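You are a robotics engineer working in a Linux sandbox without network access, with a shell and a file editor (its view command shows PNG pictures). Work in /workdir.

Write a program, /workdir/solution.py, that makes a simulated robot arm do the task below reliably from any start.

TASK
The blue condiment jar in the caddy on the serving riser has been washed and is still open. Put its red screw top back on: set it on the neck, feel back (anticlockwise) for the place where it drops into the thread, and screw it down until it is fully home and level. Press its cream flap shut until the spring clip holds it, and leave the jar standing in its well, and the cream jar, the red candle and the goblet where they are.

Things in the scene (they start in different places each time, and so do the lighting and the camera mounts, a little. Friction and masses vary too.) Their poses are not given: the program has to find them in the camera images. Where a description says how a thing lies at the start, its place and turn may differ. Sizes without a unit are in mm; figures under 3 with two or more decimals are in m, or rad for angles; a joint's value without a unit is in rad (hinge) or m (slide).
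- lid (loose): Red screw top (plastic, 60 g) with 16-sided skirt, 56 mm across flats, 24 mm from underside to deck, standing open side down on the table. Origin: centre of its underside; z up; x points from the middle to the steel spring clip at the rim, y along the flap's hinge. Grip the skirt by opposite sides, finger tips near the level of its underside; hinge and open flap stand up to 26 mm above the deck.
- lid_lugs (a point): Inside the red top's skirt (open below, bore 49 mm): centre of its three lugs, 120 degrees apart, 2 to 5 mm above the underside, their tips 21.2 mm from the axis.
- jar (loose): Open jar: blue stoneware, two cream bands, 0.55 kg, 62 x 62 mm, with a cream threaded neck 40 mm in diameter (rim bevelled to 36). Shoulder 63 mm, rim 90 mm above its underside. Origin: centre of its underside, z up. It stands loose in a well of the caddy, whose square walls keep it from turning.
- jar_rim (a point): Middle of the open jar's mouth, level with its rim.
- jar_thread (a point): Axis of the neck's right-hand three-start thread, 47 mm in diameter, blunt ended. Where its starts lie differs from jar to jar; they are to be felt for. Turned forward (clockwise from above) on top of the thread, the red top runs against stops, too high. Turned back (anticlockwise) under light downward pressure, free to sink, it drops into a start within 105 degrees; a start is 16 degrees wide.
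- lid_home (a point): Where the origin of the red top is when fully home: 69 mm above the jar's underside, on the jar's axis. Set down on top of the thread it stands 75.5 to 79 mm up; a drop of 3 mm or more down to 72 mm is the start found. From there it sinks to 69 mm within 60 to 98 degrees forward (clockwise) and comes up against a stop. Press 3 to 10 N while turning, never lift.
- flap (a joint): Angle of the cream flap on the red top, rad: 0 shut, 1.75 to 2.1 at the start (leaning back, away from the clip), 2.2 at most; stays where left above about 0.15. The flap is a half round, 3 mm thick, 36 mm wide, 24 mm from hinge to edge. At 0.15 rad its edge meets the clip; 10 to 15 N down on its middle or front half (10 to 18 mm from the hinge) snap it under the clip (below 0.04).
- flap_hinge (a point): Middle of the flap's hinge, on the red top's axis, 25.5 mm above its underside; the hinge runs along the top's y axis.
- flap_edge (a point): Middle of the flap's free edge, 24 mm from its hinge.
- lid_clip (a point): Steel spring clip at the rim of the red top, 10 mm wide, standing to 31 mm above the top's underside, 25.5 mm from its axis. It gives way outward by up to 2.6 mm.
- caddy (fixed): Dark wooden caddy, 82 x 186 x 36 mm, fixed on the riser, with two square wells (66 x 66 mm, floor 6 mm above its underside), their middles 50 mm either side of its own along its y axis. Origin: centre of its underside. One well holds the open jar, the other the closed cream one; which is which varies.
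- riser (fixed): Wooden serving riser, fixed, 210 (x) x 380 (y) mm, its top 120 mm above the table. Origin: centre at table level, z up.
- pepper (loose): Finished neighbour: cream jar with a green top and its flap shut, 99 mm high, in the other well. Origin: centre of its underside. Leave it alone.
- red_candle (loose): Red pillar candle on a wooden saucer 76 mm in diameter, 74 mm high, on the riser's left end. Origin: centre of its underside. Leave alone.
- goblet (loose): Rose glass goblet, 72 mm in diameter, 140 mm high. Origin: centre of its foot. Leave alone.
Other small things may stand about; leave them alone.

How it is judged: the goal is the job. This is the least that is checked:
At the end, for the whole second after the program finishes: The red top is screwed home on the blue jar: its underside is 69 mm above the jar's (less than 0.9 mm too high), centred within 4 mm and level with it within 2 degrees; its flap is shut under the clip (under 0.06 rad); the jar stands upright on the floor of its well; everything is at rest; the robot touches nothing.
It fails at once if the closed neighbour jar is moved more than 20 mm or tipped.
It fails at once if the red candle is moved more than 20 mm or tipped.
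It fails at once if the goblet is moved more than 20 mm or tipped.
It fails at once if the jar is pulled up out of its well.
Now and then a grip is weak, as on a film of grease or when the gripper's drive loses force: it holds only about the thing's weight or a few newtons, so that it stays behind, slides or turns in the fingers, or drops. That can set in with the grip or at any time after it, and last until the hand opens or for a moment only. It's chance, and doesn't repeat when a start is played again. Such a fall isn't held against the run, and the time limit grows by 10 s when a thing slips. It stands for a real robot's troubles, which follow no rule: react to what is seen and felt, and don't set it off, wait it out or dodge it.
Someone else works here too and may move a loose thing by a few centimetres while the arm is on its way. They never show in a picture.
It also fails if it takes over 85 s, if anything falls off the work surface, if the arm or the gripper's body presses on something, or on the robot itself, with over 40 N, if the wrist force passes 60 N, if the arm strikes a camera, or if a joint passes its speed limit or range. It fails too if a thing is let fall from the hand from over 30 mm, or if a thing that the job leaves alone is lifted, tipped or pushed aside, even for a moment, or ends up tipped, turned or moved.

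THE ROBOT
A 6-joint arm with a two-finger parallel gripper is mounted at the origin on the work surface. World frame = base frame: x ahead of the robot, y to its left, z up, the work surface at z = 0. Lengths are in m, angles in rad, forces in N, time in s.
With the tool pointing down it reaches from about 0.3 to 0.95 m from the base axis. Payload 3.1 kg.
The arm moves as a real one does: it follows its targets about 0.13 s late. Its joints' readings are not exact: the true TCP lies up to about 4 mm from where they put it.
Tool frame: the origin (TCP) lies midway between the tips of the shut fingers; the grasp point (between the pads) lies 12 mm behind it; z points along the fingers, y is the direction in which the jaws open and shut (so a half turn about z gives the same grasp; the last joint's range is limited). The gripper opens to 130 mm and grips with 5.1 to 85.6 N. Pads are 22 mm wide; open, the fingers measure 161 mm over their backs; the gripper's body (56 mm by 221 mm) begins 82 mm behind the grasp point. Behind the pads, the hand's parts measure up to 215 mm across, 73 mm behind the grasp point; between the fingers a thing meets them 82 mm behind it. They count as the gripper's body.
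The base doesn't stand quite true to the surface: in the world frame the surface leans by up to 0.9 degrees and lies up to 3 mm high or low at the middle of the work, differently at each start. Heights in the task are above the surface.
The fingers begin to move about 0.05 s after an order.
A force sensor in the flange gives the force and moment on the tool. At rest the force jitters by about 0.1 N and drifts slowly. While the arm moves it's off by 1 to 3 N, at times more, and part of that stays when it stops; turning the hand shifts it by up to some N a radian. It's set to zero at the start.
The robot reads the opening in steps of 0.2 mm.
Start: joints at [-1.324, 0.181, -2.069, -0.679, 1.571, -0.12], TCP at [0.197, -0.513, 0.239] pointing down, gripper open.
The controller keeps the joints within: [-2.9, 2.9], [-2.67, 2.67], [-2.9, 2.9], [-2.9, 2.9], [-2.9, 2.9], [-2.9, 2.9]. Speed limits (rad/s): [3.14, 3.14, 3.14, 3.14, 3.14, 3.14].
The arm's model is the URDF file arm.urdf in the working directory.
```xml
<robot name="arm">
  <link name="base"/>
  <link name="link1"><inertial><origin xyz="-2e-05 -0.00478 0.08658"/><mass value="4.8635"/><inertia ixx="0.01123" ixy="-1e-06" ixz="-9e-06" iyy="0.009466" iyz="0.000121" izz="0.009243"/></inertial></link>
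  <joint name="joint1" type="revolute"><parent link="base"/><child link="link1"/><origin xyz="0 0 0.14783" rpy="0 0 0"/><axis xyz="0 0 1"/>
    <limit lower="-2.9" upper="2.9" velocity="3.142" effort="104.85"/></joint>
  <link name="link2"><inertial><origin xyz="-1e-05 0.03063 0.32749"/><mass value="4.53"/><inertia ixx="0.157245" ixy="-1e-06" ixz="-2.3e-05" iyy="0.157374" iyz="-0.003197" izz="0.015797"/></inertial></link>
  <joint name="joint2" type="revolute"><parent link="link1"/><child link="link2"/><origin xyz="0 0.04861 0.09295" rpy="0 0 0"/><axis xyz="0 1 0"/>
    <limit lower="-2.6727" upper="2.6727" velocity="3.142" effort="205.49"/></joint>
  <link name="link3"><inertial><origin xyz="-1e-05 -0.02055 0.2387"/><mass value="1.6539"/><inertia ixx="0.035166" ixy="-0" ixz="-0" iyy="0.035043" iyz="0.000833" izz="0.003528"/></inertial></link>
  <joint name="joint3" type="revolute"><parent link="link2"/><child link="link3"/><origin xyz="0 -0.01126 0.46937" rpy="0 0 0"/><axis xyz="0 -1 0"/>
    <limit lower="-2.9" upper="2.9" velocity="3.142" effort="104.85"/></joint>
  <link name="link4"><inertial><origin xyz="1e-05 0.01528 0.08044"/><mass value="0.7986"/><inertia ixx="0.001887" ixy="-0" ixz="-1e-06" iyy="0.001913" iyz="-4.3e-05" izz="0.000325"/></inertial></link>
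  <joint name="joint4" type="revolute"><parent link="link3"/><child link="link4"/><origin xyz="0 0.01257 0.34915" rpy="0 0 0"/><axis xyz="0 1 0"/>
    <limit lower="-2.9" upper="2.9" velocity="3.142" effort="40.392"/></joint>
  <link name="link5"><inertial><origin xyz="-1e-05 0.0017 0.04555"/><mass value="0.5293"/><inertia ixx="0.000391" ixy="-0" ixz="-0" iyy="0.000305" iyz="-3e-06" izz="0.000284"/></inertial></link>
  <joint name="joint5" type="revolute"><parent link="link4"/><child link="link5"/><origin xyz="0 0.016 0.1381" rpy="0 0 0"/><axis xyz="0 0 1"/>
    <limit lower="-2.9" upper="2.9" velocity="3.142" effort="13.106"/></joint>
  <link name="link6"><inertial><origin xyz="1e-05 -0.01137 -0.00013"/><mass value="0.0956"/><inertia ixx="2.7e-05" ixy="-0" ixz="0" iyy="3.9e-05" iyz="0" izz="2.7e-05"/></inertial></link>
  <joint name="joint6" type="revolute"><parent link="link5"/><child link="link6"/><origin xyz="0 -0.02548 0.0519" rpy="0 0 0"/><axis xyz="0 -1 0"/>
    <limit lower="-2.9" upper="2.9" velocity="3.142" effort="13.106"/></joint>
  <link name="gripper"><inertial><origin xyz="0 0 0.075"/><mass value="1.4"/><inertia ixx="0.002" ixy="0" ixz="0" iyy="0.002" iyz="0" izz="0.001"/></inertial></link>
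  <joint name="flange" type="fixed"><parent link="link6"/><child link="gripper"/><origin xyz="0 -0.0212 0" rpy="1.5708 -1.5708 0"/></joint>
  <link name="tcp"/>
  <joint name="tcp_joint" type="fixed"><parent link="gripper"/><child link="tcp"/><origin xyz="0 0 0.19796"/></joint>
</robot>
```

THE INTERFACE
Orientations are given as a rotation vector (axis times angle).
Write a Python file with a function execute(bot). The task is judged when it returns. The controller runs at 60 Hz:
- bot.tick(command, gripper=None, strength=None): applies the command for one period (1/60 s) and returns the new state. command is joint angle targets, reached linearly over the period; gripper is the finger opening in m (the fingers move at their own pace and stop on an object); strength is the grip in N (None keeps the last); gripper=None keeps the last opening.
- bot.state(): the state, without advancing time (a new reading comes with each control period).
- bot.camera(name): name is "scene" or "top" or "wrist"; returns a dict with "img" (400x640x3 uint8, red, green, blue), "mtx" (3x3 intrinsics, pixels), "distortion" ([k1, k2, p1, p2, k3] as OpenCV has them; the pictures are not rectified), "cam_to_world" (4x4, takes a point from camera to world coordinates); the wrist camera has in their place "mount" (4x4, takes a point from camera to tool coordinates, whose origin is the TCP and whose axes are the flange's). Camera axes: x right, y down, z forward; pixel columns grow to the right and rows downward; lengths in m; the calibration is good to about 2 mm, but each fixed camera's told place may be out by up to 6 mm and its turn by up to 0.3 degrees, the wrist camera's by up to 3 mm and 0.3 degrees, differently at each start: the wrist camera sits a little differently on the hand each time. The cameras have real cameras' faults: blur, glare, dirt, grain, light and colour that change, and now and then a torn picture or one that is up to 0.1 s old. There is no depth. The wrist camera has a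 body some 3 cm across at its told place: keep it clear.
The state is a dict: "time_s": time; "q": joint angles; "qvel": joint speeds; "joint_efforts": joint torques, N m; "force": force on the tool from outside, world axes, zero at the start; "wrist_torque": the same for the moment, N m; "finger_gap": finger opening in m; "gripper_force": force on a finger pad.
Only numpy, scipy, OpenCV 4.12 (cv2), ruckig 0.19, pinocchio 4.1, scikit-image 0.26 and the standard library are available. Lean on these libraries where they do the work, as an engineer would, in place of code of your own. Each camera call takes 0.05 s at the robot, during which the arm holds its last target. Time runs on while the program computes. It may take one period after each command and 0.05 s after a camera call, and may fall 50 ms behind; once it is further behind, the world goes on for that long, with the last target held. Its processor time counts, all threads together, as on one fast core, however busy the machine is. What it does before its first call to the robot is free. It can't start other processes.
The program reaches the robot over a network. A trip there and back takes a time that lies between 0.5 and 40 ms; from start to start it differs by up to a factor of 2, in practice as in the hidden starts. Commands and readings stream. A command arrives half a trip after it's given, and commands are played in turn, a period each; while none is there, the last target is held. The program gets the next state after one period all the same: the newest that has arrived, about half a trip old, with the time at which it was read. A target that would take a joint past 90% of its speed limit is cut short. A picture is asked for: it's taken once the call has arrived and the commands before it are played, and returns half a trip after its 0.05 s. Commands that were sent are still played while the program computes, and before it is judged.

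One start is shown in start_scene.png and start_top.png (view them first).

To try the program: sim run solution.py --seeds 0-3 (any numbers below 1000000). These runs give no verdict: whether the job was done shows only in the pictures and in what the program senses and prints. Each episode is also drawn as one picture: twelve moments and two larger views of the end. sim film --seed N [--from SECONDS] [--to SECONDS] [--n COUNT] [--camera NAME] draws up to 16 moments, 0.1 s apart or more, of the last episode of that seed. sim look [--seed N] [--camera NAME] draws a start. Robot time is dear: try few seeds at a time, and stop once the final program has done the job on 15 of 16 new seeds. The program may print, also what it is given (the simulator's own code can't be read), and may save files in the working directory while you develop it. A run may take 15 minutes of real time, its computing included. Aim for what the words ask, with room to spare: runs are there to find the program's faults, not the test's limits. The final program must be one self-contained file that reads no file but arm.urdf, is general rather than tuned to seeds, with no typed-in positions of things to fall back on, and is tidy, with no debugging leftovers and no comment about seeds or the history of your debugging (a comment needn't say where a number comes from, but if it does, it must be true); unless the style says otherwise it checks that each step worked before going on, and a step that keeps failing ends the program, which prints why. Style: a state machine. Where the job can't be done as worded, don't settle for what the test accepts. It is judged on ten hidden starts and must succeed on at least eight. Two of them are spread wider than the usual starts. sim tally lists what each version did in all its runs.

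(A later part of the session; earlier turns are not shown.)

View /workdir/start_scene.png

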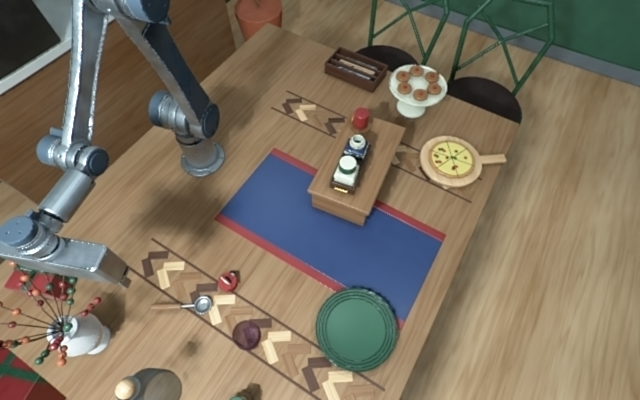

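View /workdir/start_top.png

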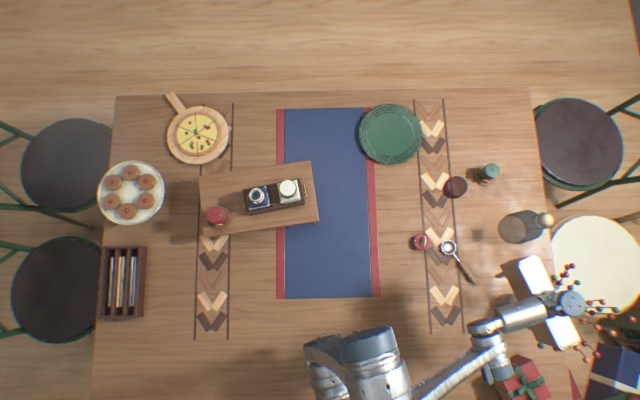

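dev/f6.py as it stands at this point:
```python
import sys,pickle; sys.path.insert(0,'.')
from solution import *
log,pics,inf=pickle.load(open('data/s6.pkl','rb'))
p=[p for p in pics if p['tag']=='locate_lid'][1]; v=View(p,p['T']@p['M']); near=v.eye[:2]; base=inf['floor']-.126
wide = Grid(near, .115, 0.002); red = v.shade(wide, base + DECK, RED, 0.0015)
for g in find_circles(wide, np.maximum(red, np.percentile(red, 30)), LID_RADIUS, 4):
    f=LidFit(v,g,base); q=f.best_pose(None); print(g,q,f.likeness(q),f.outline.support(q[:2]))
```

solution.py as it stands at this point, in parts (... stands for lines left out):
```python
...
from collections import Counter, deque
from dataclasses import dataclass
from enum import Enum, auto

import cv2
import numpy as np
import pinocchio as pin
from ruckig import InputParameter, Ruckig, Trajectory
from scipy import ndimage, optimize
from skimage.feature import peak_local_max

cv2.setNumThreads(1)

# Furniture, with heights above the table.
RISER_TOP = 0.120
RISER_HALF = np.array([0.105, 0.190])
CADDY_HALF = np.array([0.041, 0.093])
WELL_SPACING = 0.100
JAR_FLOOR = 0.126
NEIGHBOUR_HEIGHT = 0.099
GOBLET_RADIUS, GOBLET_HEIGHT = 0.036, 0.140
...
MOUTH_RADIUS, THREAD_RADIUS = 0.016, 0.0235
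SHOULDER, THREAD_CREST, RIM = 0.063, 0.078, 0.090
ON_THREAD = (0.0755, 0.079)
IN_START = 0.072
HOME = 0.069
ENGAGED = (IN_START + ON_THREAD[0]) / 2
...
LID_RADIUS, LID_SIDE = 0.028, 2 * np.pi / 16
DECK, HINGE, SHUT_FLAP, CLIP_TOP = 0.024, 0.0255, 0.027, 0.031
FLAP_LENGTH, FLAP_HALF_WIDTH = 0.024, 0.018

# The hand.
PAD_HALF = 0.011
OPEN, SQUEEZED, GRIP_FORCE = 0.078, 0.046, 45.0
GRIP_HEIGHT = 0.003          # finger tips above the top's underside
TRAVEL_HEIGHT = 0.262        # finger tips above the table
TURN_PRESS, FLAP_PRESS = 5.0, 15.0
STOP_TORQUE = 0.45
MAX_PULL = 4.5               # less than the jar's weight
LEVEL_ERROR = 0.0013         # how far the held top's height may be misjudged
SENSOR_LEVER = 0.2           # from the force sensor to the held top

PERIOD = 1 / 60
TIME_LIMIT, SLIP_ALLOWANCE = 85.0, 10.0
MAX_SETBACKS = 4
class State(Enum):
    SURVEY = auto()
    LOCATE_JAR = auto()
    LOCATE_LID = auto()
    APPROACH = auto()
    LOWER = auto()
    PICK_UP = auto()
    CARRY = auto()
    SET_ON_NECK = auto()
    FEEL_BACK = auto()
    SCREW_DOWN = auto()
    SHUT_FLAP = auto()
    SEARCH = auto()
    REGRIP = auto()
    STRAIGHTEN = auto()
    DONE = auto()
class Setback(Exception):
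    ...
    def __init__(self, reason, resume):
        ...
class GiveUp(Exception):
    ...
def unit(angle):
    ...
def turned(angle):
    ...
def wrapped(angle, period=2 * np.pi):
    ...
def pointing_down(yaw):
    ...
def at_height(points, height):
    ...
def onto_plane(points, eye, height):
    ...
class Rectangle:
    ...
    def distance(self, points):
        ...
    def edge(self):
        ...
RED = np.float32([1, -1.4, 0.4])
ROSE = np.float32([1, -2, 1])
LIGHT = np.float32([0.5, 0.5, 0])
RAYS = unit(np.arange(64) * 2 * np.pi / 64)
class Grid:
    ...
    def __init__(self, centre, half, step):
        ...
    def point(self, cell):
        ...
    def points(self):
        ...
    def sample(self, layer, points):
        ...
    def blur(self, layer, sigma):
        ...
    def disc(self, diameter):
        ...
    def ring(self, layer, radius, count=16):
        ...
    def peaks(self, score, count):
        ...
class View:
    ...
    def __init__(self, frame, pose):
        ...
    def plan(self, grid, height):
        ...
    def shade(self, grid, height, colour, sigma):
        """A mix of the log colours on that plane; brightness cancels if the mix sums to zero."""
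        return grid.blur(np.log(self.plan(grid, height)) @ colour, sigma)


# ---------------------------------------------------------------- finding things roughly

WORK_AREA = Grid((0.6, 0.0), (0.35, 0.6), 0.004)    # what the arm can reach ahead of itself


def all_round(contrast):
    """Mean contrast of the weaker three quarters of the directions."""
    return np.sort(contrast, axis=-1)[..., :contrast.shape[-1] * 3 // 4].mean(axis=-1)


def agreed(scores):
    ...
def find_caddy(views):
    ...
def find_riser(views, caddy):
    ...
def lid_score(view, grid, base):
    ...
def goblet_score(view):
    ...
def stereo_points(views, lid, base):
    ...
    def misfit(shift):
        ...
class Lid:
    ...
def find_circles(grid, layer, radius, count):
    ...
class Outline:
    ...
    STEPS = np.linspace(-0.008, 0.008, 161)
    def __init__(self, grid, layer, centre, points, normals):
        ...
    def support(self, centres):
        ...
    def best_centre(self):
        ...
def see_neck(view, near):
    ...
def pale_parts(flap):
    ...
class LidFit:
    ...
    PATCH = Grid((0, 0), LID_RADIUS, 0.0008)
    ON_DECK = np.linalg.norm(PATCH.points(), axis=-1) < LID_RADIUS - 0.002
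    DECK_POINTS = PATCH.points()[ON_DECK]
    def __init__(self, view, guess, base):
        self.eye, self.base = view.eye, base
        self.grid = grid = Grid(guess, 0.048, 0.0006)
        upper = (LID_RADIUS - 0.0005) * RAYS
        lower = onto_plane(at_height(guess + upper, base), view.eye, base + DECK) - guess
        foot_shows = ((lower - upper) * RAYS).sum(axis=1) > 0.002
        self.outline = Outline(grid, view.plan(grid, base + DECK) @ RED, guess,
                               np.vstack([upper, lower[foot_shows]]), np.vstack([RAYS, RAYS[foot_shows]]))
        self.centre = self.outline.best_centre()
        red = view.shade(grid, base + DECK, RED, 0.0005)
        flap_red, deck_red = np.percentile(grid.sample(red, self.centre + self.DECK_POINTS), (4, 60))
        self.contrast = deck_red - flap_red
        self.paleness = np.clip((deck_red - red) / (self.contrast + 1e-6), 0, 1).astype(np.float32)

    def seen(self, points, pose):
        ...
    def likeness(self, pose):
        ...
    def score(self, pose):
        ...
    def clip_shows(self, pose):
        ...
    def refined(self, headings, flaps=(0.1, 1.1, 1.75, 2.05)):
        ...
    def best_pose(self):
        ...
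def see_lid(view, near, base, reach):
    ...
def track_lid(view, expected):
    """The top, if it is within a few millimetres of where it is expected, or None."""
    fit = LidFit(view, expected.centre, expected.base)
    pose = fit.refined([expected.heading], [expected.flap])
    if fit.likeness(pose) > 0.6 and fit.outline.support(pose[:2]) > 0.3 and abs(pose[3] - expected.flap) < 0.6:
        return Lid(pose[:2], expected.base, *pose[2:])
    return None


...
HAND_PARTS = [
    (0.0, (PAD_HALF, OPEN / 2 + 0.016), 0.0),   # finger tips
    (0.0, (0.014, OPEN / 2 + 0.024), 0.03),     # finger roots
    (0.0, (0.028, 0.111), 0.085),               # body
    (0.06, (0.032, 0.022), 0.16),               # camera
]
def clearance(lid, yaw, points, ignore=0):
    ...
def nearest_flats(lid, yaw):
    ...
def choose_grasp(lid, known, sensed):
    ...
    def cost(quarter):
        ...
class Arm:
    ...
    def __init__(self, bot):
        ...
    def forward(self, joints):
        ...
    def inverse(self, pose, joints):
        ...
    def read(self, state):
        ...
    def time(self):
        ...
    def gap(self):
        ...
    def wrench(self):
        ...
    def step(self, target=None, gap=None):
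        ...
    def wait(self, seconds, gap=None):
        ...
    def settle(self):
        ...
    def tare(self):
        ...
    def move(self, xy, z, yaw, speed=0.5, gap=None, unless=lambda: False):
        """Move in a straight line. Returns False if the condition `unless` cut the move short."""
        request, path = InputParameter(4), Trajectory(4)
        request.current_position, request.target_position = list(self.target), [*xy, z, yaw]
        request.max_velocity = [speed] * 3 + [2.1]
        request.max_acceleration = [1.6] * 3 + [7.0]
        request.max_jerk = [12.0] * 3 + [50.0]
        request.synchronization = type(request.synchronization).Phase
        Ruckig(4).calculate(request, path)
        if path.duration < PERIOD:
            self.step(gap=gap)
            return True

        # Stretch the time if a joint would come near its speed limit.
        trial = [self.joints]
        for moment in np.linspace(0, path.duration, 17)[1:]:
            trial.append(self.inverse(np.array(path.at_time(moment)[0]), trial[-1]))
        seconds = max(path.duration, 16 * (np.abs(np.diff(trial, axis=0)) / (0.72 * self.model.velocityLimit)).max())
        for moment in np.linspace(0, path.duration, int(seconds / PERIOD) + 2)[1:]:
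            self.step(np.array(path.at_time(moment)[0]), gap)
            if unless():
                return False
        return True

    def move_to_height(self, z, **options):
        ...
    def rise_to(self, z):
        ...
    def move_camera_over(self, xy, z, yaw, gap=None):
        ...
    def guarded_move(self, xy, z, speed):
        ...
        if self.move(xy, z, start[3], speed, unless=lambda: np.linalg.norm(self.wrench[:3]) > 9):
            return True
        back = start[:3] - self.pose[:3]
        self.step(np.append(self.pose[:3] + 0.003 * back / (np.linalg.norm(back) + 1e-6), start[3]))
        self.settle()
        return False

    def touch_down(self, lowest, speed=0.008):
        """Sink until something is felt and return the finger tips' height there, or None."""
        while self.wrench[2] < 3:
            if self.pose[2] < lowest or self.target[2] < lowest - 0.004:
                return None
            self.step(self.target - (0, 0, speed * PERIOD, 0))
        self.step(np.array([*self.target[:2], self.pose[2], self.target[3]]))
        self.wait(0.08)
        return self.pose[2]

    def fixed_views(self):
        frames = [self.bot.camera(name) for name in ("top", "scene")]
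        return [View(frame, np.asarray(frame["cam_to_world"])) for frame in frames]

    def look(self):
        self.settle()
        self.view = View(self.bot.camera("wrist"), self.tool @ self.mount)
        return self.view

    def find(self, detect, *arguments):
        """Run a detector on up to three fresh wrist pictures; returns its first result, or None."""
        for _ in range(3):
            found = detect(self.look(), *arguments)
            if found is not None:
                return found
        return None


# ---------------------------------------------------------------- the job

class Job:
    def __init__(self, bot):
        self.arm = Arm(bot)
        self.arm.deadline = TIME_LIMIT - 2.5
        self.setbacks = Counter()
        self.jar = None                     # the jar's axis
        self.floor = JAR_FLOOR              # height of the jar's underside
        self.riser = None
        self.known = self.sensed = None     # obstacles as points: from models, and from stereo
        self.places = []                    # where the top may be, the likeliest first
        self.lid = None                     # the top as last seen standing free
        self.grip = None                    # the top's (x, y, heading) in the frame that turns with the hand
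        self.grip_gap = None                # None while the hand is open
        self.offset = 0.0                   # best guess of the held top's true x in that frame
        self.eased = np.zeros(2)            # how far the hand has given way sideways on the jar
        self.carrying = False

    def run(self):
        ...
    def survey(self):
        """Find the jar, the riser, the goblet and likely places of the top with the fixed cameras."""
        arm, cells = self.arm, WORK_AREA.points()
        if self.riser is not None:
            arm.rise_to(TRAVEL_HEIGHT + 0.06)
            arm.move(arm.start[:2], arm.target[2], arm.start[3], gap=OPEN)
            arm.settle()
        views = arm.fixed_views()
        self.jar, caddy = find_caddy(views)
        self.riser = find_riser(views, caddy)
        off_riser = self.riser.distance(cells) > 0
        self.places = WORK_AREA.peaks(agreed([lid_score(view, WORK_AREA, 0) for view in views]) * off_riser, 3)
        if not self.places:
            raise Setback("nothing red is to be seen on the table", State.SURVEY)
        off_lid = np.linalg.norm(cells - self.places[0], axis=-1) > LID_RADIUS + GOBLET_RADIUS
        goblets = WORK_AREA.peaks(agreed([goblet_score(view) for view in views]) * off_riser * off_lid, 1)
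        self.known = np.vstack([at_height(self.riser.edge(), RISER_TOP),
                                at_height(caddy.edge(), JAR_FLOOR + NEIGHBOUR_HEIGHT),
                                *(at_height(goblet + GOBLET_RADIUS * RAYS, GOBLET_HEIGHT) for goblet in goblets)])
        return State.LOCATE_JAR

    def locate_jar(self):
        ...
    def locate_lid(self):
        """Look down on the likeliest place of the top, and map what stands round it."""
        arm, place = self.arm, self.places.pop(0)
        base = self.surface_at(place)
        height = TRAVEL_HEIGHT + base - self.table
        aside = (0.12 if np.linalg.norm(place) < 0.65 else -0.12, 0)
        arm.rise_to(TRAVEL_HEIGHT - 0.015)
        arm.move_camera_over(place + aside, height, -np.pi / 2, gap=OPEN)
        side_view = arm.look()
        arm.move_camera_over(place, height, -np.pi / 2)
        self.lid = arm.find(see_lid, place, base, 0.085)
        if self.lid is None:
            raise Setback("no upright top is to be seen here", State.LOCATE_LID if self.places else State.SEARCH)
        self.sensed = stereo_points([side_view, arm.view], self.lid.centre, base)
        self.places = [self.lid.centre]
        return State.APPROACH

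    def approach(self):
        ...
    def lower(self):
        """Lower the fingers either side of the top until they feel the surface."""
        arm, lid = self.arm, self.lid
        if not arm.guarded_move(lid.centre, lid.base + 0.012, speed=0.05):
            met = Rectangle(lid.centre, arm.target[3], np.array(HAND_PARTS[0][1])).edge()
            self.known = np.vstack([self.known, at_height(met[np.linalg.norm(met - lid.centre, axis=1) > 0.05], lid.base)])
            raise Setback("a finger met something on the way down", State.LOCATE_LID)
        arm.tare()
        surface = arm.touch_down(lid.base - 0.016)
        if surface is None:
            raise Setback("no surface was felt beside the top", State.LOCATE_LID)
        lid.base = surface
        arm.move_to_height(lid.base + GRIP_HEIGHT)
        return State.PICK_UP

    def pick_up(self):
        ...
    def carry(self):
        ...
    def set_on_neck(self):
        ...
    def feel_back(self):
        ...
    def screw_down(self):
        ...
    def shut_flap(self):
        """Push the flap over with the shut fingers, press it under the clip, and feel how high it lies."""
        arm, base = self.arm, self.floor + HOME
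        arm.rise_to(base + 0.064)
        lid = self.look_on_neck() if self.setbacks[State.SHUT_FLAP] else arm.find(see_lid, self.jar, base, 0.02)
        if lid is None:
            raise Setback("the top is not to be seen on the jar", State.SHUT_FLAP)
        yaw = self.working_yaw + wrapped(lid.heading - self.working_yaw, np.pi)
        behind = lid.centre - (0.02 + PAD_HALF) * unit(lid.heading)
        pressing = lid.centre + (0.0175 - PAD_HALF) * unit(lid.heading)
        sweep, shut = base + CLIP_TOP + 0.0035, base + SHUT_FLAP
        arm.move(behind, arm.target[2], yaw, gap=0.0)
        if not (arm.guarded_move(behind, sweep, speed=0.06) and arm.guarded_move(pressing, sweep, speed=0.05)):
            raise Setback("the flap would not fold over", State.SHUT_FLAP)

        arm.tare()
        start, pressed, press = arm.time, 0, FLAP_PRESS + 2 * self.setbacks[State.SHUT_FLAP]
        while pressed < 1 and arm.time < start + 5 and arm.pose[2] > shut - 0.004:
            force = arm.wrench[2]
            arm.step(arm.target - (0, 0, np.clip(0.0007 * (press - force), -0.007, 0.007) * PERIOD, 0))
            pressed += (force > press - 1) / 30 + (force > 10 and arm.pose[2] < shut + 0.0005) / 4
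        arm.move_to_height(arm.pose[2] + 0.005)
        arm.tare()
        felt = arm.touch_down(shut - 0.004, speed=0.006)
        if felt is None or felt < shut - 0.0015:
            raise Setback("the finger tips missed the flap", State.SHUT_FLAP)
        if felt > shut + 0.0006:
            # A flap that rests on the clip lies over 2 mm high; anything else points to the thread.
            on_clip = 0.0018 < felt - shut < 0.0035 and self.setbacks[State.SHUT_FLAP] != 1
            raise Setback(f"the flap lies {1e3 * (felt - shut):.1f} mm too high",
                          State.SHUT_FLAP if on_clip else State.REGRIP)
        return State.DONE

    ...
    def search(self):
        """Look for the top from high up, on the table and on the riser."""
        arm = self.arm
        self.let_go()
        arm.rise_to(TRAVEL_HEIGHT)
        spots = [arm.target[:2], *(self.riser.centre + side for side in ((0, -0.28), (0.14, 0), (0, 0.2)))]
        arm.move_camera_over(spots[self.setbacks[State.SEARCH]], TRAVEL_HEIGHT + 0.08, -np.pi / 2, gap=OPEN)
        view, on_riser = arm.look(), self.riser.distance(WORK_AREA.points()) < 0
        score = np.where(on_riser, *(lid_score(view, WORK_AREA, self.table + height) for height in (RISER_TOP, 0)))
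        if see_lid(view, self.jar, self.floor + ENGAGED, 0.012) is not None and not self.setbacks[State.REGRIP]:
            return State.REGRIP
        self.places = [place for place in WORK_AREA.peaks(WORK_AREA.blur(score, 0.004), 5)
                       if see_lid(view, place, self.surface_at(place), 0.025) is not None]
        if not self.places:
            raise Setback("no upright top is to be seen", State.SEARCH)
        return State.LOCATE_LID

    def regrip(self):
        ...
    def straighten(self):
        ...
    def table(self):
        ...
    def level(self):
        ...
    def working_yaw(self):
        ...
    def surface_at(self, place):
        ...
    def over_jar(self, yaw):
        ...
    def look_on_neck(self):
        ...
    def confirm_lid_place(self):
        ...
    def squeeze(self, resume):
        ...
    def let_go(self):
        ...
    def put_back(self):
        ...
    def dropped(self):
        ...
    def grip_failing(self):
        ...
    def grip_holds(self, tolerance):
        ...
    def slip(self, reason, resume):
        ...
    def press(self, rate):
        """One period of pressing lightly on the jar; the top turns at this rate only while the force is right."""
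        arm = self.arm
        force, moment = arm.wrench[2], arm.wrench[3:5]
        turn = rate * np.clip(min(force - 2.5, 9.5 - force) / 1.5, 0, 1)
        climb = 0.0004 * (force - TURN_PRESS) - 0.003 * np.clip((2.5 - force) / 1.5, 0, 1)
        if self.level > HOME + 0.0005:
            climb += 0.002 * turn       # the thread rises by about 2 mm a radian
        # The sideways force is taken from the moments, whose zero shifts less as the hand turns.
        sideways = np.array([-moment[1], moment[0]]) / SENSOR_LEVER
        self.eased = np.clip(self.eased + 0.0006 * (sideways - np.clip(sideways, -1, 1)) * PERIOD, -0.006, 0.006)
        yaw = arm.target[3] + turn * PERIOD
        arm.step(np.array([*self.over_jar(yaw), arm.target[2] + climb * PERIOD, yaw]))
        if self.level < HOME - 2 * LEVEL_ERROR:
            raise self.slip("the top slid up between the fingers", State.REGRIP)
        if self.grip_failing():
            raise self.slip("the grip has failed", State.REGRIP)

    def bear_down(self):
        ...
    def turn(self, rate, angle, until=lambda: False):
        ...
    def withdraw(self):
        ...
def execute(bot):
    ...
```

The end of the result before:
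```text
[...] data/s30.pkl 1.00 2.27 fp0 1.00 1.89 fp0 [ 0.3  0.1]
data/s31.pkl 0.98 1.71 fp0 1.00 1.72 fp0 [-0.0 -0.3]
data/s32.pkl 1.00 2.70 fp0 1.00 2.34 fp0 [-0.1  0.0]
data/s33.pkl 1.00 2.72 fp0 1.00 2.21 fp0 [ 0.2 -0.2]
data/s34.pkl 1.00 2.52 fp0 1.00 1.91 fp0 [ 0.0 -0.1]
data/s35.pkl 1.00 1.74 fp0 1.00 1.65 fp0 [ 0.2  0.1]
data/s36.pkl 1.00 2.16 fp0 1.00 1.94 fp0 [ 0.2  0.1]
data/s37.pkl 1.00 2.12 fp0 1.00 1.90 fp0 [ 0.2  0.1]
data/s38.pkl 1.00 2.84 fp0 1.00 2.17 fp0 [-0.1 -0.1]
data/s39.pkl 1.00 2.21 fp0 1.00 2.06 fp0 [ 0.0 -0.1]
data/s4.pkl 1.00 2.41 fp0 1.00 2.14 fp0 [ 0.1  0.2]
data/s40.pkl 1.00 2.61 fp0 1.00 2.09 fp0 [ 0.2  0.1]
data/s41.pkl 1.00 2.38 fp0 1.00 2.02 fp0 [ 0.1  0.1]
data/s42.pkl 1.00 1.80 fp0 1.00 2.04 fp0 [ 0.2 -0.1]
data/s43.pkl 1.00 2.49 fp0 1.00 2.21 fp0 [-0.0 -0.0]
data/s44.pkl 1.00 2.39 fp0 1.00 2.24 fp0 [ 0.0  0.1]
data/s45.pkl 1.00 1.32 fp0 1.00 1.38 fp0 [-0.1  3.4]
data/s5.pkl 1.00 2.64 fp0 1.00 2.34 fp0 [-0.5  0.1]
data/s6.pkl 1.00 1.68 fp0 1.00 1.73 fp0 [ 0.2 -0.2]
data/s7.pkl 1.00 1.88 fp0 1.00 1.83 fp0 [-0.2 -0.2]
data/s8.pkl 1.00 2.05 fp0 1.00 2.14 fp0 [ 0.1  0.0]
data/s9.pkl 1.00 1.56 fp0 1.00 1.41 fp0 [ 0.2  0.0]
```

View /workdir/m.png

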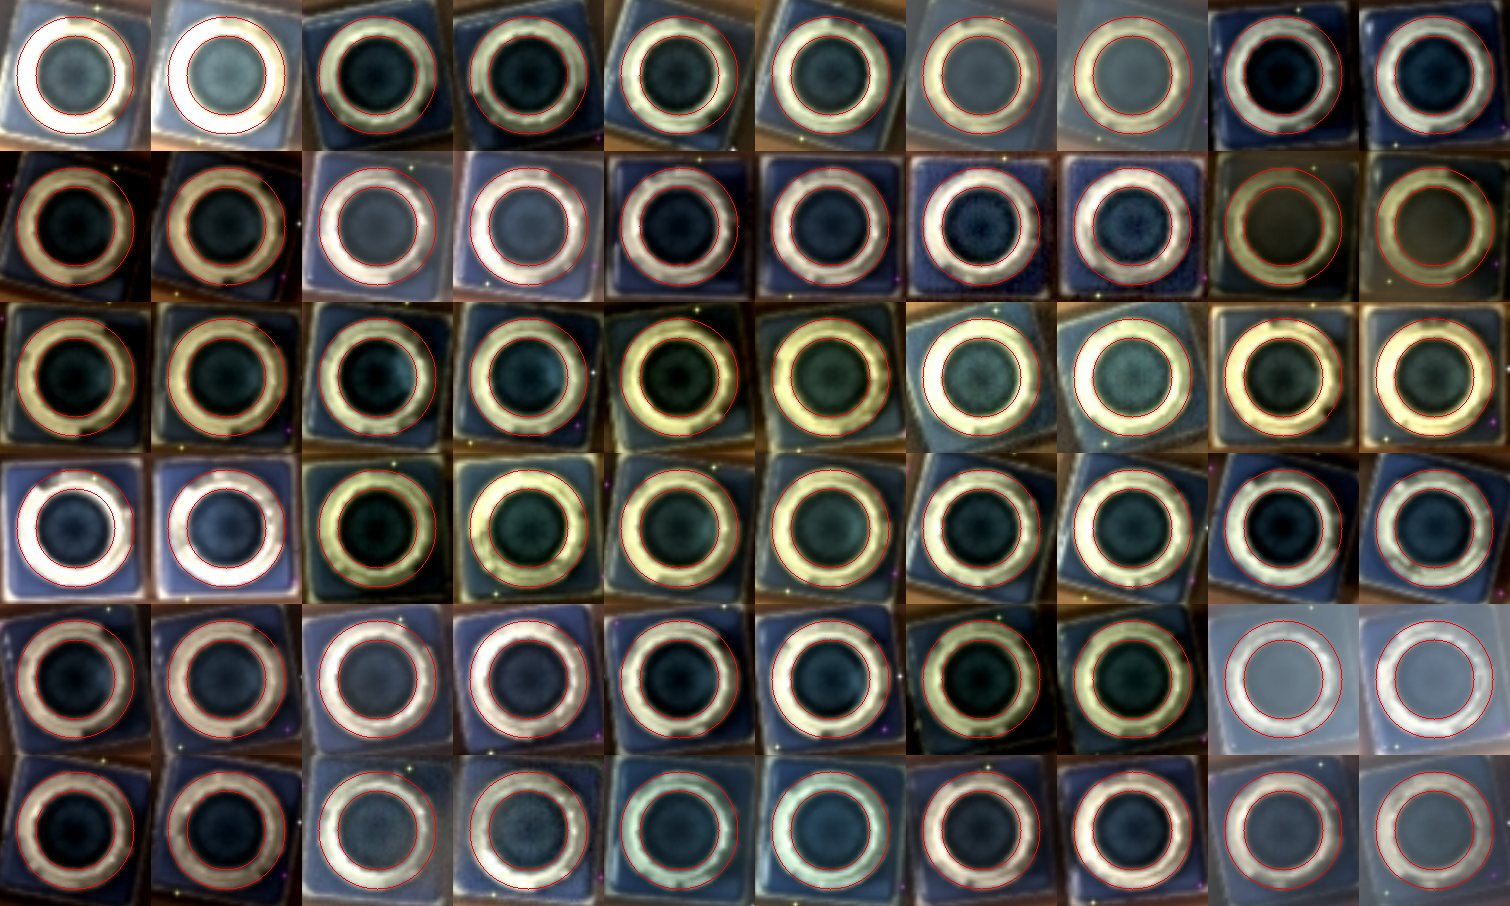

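```bash
cd /workdir; cat > dev/stress.py <<'E'
import sys,pickle,glob,collections; sys.path.insert(0,'.')
from solution import *
rng=np.random.default_rng(1)
def deg(p,k):
    im=p['img'].astype(np.float32)
    if k=='haze': im=.45*im+.55*np.float32([200,200,210])
    if k=='blur': im=cv2.GaussianBlur(im,(0,0),1.3)
    if k=='noise': im=im*.6+rng.normal(0,7,im.shape)
    if k=='over': im=im*1.9
    if k=='cast': im=im*np.float32([1.2,.95,.7])
    return dict(p,img=np.clip(im,0,255).astype(np.uint8))
C=collections.Counter()
for f in sorted(glob.glob('data/s[0-9]*.pkl')):
    log,pics,inf=pickle.load(open(f,'rb')); base=inf['floor']-.126
    g=lambda t:[p for p in pics if p['tag']==t]
    if not g('pick_up'): continue
    V=lambda p:View(p,p['T']@p['M'])
    a=g('approach')[-1]; p=[x for x in g('locate_lid') if x['t']<a['t']][-1]; L0=see_lid(V(p),V(p).eye[:2],base,.085); C['n']+=1
    J=g('shut_flap'); J0=see_lid(V(J[0]),inf['jar'],inf['floor']+HOME,.02) if J else None
    for k in ('none','haze','blur','noise','over','cast'):
        L=see_lid(V(deg(p,k)),V(p).eye[:2],base,.085)
        if L is None: C['top none',k]+=1
        elif np.linalg.norm(L.centre-L0.centre)>.0015: C['top off',k]+=1
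        elif abs(wrapped(L.heading-L0.heading))>.15: C['top flip',k]+=1
        L=track_lid(V(deg(a,k)),L0)
        if L is None or np.linalg.norm(L.centre-L0.centre)>.007: C['track',k]+=1
        if J0:
            L=see_lid(V(deg(J[0],k)),inf['jar'],J0.base,.02)
            if L is None: C['jar none',k]+=1
            elif np.linalg.norm(L.centre-J0.centre)>.0015 or abs(wrapped(L.heading-J0.heading))>.15: C['jar off',k]+=1
        q=g('locate_jar')[1]
        if see_neck(V(deg(q,k)),V(q).eye[:2]) is None: C['neck',k]+=1
    for i in range(12):
        d=rng.uniform(.013,.035); e=Lid(L0.centre+d*unit(rng.uniform(0,7)),base,L0.heading,L0.flap); L=track_lid(V(a),e); C['nudges']+=1
        if L is not None and np.linalg.norm(L.centre-e.centre)<.007: C['missed nudge']+=1; print(f,'missed',round(d,3))
for k,v in sorted(C.items(),key=str): print(k,v)
E
python3 dev/stress.py
```

```text
data/s20.pkl missed 0.032
data/s8.pkl missed 0.016
data/s8.pkl missed 0.013
data/s8.pkl missed 0.021
missed nudge 4
n 29
nudges 348
('jar none', 'noise') 9
('jar none', 'over') 1
('jar off', 'noise') 1
('neck', 'over') 1
('top flip', 'over') 1
('top none', 'noise') 24
('top none', 'over') 3
('top off', 'over') 1
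('track', 'blur') 2
('track', 'cast') 2
('track', 'haze') 2
('track', 'noise') 2
('track', 'none') 2
('track', 'over') 2
```

```bash
cd /workdir; cat > dev/stress2.py <<'E'
exec(open('dev/stress.py').read().split("C=collections")[0])
from skimage.restoration import estimate_sigma
for f in sorted(glob.glob('data/s[0-9]*.pkl'))[::2]+['data/s6.pkl','data/s30.pkl']:
    log,pics,inf=pickle.load(open(f,'rb')); base=inf['floor']-.126
    g=lambda t:[p for p in pics if p['tag']==t]
    if not g('pick_up'): continue
    V=lambda p:View(p,p['T']@p['M'])
    a=g('approach')[-1]; p=[x for x in g('locate_lid') if x['t']<a['t']][-1]; L0=see_lid(V(p),V(p).eye[:2],base,.085)
    b=p['img'][300:390,200:440].astype(np.float32); o='%s noise %.1f mean %.0f'%(f,(b-cv2.GaussianBlur(b,(0,0),3)).std(),p['img'][:250].mean())
    for k in('none','noise','over'):
        ft=LidFit(V(deg(p,k)),L0.centre,base); q=ft.best_pose(); o+=' | %s l%.2f o%.2f c%.2f e%.1f'%(k,ft.likeness(q),ft.outline.support(q[:2]),ft.contrast,1e3*np.linalg.norm(q[:2]-L0.centre))
    print(o)
E
sed -i '/skimage.restoration/d' dev/stress2.py; python3 dev/stress2.py; python3 - <<'E'
import pickle,glob,cv2,numpy as np
o=[]
for f in sorted(glob.glob('/workdir/data/start*')):
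    d=pickle.load(open(f,'rb'))
    for n in('top','scene'):
        b=d[n]['img'].astype(np.float32); r=b-cv2.GaussianBlur(b,(0,0),3); r=r[...,0]-r[...,1]; o.append(1.48*np.median(np.abs(r))/1.41)
print(np.sort(o).round(1))
E
```

```text
data/s0.pkl noise 2.6 mean 142 | none l0.95 o0.63 c0.72 e0.1 | noise l0.91 o0.42 c0.64 e0.8 | over l0.74 o0.49 c0.27 e2.6
data/s11.pkl noise 2.2 mean 83 | none l0.96 o0.63 c0.80 e0.0 | noise l0.90 o0.38 c0.72 e0.7 | over l0.95 o0.46 c0.74 e0.3
data/s20.pkl noise 1.8 mean 50 | none l0.96 o0.66 c1.00 e0.2 | noise l0.85 o0.32 c0.84 e1.7 | over l0.96 o0.65 c1.16 e0.4
data/s27.pkl noise 2.0 mean 97 | none l0.96 o0.66 c0.80 e0.0 | noise l0.95 o0.43 c0.71 e1.0 | over l0.95 o0.52 c0.69 e1.8
data/s30.pkl noise 4.0 mean 79 | none l0.96 o0.64 c0.96 e0.2 | noise l0.93 o0.34 c0.87 e1.1 | over l0.96 o0.57 c1.00 e0.5
data/s32.pkl noise 1.7 mean 55 | none l0.95 o0.67 c0.79 e0.0 | noise l0.82 o0.36 c0.71 e1.5 | over l0.95 o0.67 c0.97 e0.0
data/s34.pkl noise 2.1 mean 76 | none l0.95 o0.68 c0.80 e0.1 | noise l0.88 o0.41 c0.73 e0.3 | over l0.94 o0.60 c0.79 e0.8
data/s36.pkl noise 2.2 mean 94 | none l0.96 o0.67 c0.76 e0.1 | noise l0.91 o0.46 c0.70 e0.8 | over l0.89 o0.58 c0.63 e1.0
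data/s38.pkl noise 2.2 mean 69 | none l0.95 o0.64 c0.97 e0.1 | noise l0.83 o0.29 c0.84 e1.7 | over l0.95 o0.64 c1.08 e0.1
data/s4.pkl noise 2.2 mean 83 | none l0.96 o0.66 c0.81 e0.2 | noise l0.90 o0.46 c0.76 e0.5 | over l0.97 o0.62 c0.76 e1.2
data/s41.pkl noise 1.7 mean 61 | none l0.97 o0.67 c0.89 e0.1 | noise l0.88 o0.39 c0.80 e1.5 | over l0.97 o0.68 c1.06 e0.1
data/s43.pkl noise 1.8 mean 75 | none l0.97 o0.69 c0.89 e0.1 | noise l0.93 o0.39 c0.76 e1.2 | over l0.96 o0.66 c0.90 e0.5
data/s6.pkl noise 3.5 mean 85 | none l0.93 o0.62 c0.66 e0.2 | noise l0.89 o0.29 c0.57 e1.6 | over l0.95 o0.49 c0.63 e0.7
data/s8.pkl noise 2.1 mean 74 | none l0.97 o0.62 c0.79 e0.3 | noise l0.89 o0.36 c0.69 e0.7 | over l0.97 o0.50 c0.78 e0.8
data/s6.pkl noise 3.5 mean 85 | none l0.93 o0.62 c0.66 e0.2 | noise l0.88 o0.31 c0.57 e0.6 | over l0.95 o0.49 c0.63 e0.7
data/s30.pkl noise 4.0 mean 79 | none l0.96 o0.64 c0.96 e0.2 | noise l0.92 o0.34 c0.86 e0.6 | over l0.96 o0.57 c1.00 e0.5
[0.6 0.6 0.6 0.6 0.6 0.6 0.6 0.6 0.7 0.7 0.7 0.7 0.7 0.7 0.7 0.7 0.7 0.7
 0.7 0.7 0.7 0.7 0.8 0.8 0.8 0.8 0.8 0.8 0.9 0.9 0.9 0.9 0.9 0.9 0.9 1.
 1.  1.  1.  1.  1.  1.  1.  1.  1.1 1.1 1.1 1.2 1.2 1.2 1.2 1.2 1.2 1.4
 1.7 1.7 1.9 1.9 2.1 2.8]
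```

```bash
cd /workdir; python3 - <<'E'
s=open('solution.py').read()
def rep(a,b):
    global s
    assert s.count(a)==1,(s.count(a),a); s=s.replace(a,b)
rep('''        self.outline = Outline(grid, view.plan(grid, base + DECK) @ RED, guess,
''','''        pixel = (view.eye[2] - base - DECK) / view.frame["mtx"][0][0]
        self.outline = Outline(grid, grid.blur(view.plan(grid, base + DECK) @ RED, 0.8 * pixel), guess,
''')
rep("red = view.shade(grid, base + DECK, RED, 0.0005)","red = view.shade(grid, base + DECK, RED, 0.4 * pixel)")
rep("if fit.likeness(pose) > 0.6 and fit.outline.support(pose[:2]) > 0.3 and abs(pose[3] - expected.flap) < 0.6:",
    "if fit.likeness(pose) > 0.6 and fit.score(pose) > 1.15 and abs(pose[3] - expected.flap) < 0.6:")
a=s.index("    def find(self"); b=s.index("# ---------------------------------------------------------------- the job")
s=s[:a]+'''    def find(self, detect, *arguments):
        """Run a detector on up to three fresh wrist pictures, the last a median against grain. Returns its result."""
        pictures = []
        for count in range(1, 4):
            view = self.look()
            pictures.append(view.frame["img"])
            if count == 3:
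                view.frame = dict(view.frame, img=np.sort(pictures, axis=0)[1])
            found = detect(view, *arguments)
            if found is not None:
                break
        return found


'''+s[b:]
rep("from ruckig import InputParameter, Ruckig, Trajectory","from ruckig import InputParameter, Ruckig, Synchronization, Trajectory")
rep("type(request.synchronization).Phase","Synchronization.Phase")
a=s.index("    def touch_down"); b=s.index("    def fixed_views")
s=s[:a]+'''    def touch_down(self, lowest, speed=0.008):
        """Sink until something is felt and return the finger tips' height there, or None."""
        while self.pose[2] > lowest and self.target[2] > lowest - 0.005:
            self.step(self.target - (0, 0, speed * PERIOD, 0))
            if self.wrench[2] > 3:
                self.step(np.array([*self.target[:2], self.pose[2], self.target[3]]))
                self.wait(0.08)
                if self.wrench[2] > 1.5:
                    return self.pose[2]
        return None

    def press_down(self, force, seated):
        """Press with up to this force, until the finger tips bear firmly on something as low as `seated`."""
        latest, bearing, stalled = self.time + 5, 0, 0
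        while bearing < 4 and stalled < 30 and self.time < latest and self.pose[2] > seated - 0.005:
            felt = self.wrench[2]
            self.step(self.target - (0, 0, np.clip(0.0007 * (force - felt), -0.007, 0.007) * PERIOD, 0))
            bearing += felt > 10 and self.pose[2] < seated
            stalled += felt > force - 1

'''+s[b:]
a=s.index("        start, pressed, press = "); b=s.index("        arm.move_to_height(arm.pose[2] + 0.005)")
s=s[:a]+'''        arm.press_down(FLAP_PRESS + 2 * self.setbacks[State.SHUT_FLAP], seated=shut + 0.0005)
'''+s[b:]
rep("TURN_PRESS, FLAP_PRESS = 5.0, 15.0","TURN_PRESS, FLAP_PRESS = 5.5, 15.0")
rep("np.clip(min(force - 2.5, 9.5 - force) / 1.5, 0, 1)","np.clip(min(force - 3, 9 - force) / 1.3, 0, 1)")
rep('''            met = Rectangle(lid.centre, arm.target[3], np.array(HAND_PARTS[0][1])).edge()
            self.known = np.vstack([self.known, at_height(met[np.linalg.norm(met - lid.centre, axis=1) > 0.05], lid.base)])
''','''            tips = Rectangle(lid.centre, arm.target[3], np.array(HAND_PARTS[0][1])).edge()
            self.felt.append(at_height(tips[np.linalg.norm(tips - lid.centre, axis=1) > 0.05], lid.base))
''')
rep("        self.sensed = stereo_points([side_view, arm.view], self.lid.centre, base)\n","        self.sensed = np.vstack([stereo_points([side_view, arm.view], self.lid.centre, base), *self.felt])\n")
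rep('''        self.known = self.sensed = None     # obstacles as points: from models, and from stereo
''','''        self.known = self.sensed = None     # obstacles as points: from models; from stereo and touch
        self.felt = []                      # points where a finger met something
''')
rep('''        off_riser = self.riser.distance(cells) > 0
        self.places = WORK_AREA.peaks(agreed([lid_score(view, WORK_AREA, 0) for view in views]) * off_riser, 3)
''','''        off_riser = self.riser.distance(cells) > 0
        lids = agreed([lid_score(view, WORK_AREA, 0) for view in views])
        self.places = WORK_AREA.peaks(lids * off_riser * IN_REACH, 3)
''')
rep("WORK_AREA.peaks(WORK_AREA.blur(score, 0.004), 5)","WORK_AREA.peaks(WORK_AREA.blur(score, 0.004) * IN_REACH, 5)")
rep("WORK_AREA = Grid((0.6, 0.0), (0.35, 0.6), 0.004)    # what the arm can reach ahead of itself\n","WORK_AREA = Grid((0.6, 0.0), (0.36, 0.6), 0.004)    # what the arm can reach ahead of itself\nIN_REACH = np.abs(np.linalg.norm(WORK_AREA.points(), axis=-1) - 0.6) < 0.28\n")
open('solution.py','w').write(s)
E
python3 dev/det.py | grep -E "false|off|NONE|^[0-9]"; python3 dev/stress.py
```

```text
data/s38.pkl true 0.95 0.67 0.97 flap NONE
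data/s40.pkl false [ 0.58 -0.4   5.79  0.26] 0.90 0.37 0.31
data/s40.pkl true 0.96 0.66 0.87 flap NONE
data/s41.pkl true 0.97 0.69 0.88 flap NONE
data/s42.pkl true 0.95 0.60 0.84 flap NONE
0 116 1 232 0.09989135535344834
data/s8.pkl missed 0.016
data/s8.pkl missed 0.013
data/s8.pkl missed 0.021
missed nudge 3
n 29
nudges 348
('jar none', 'noise') 2
('jar none', 'over') 1
('jar off', 'noise') 1
('neck', 'over') 1
('top flip', 'noise') 1
('top flip', 'over') 1
('top none', 'noise') 1
('top none', 'over') 2
('track', 'blur') 2
('track', 'cast') 2
('track', 'haze') 2
('track', 'noise') 2
('track', 'none') 2
('track', 'over') 2
```

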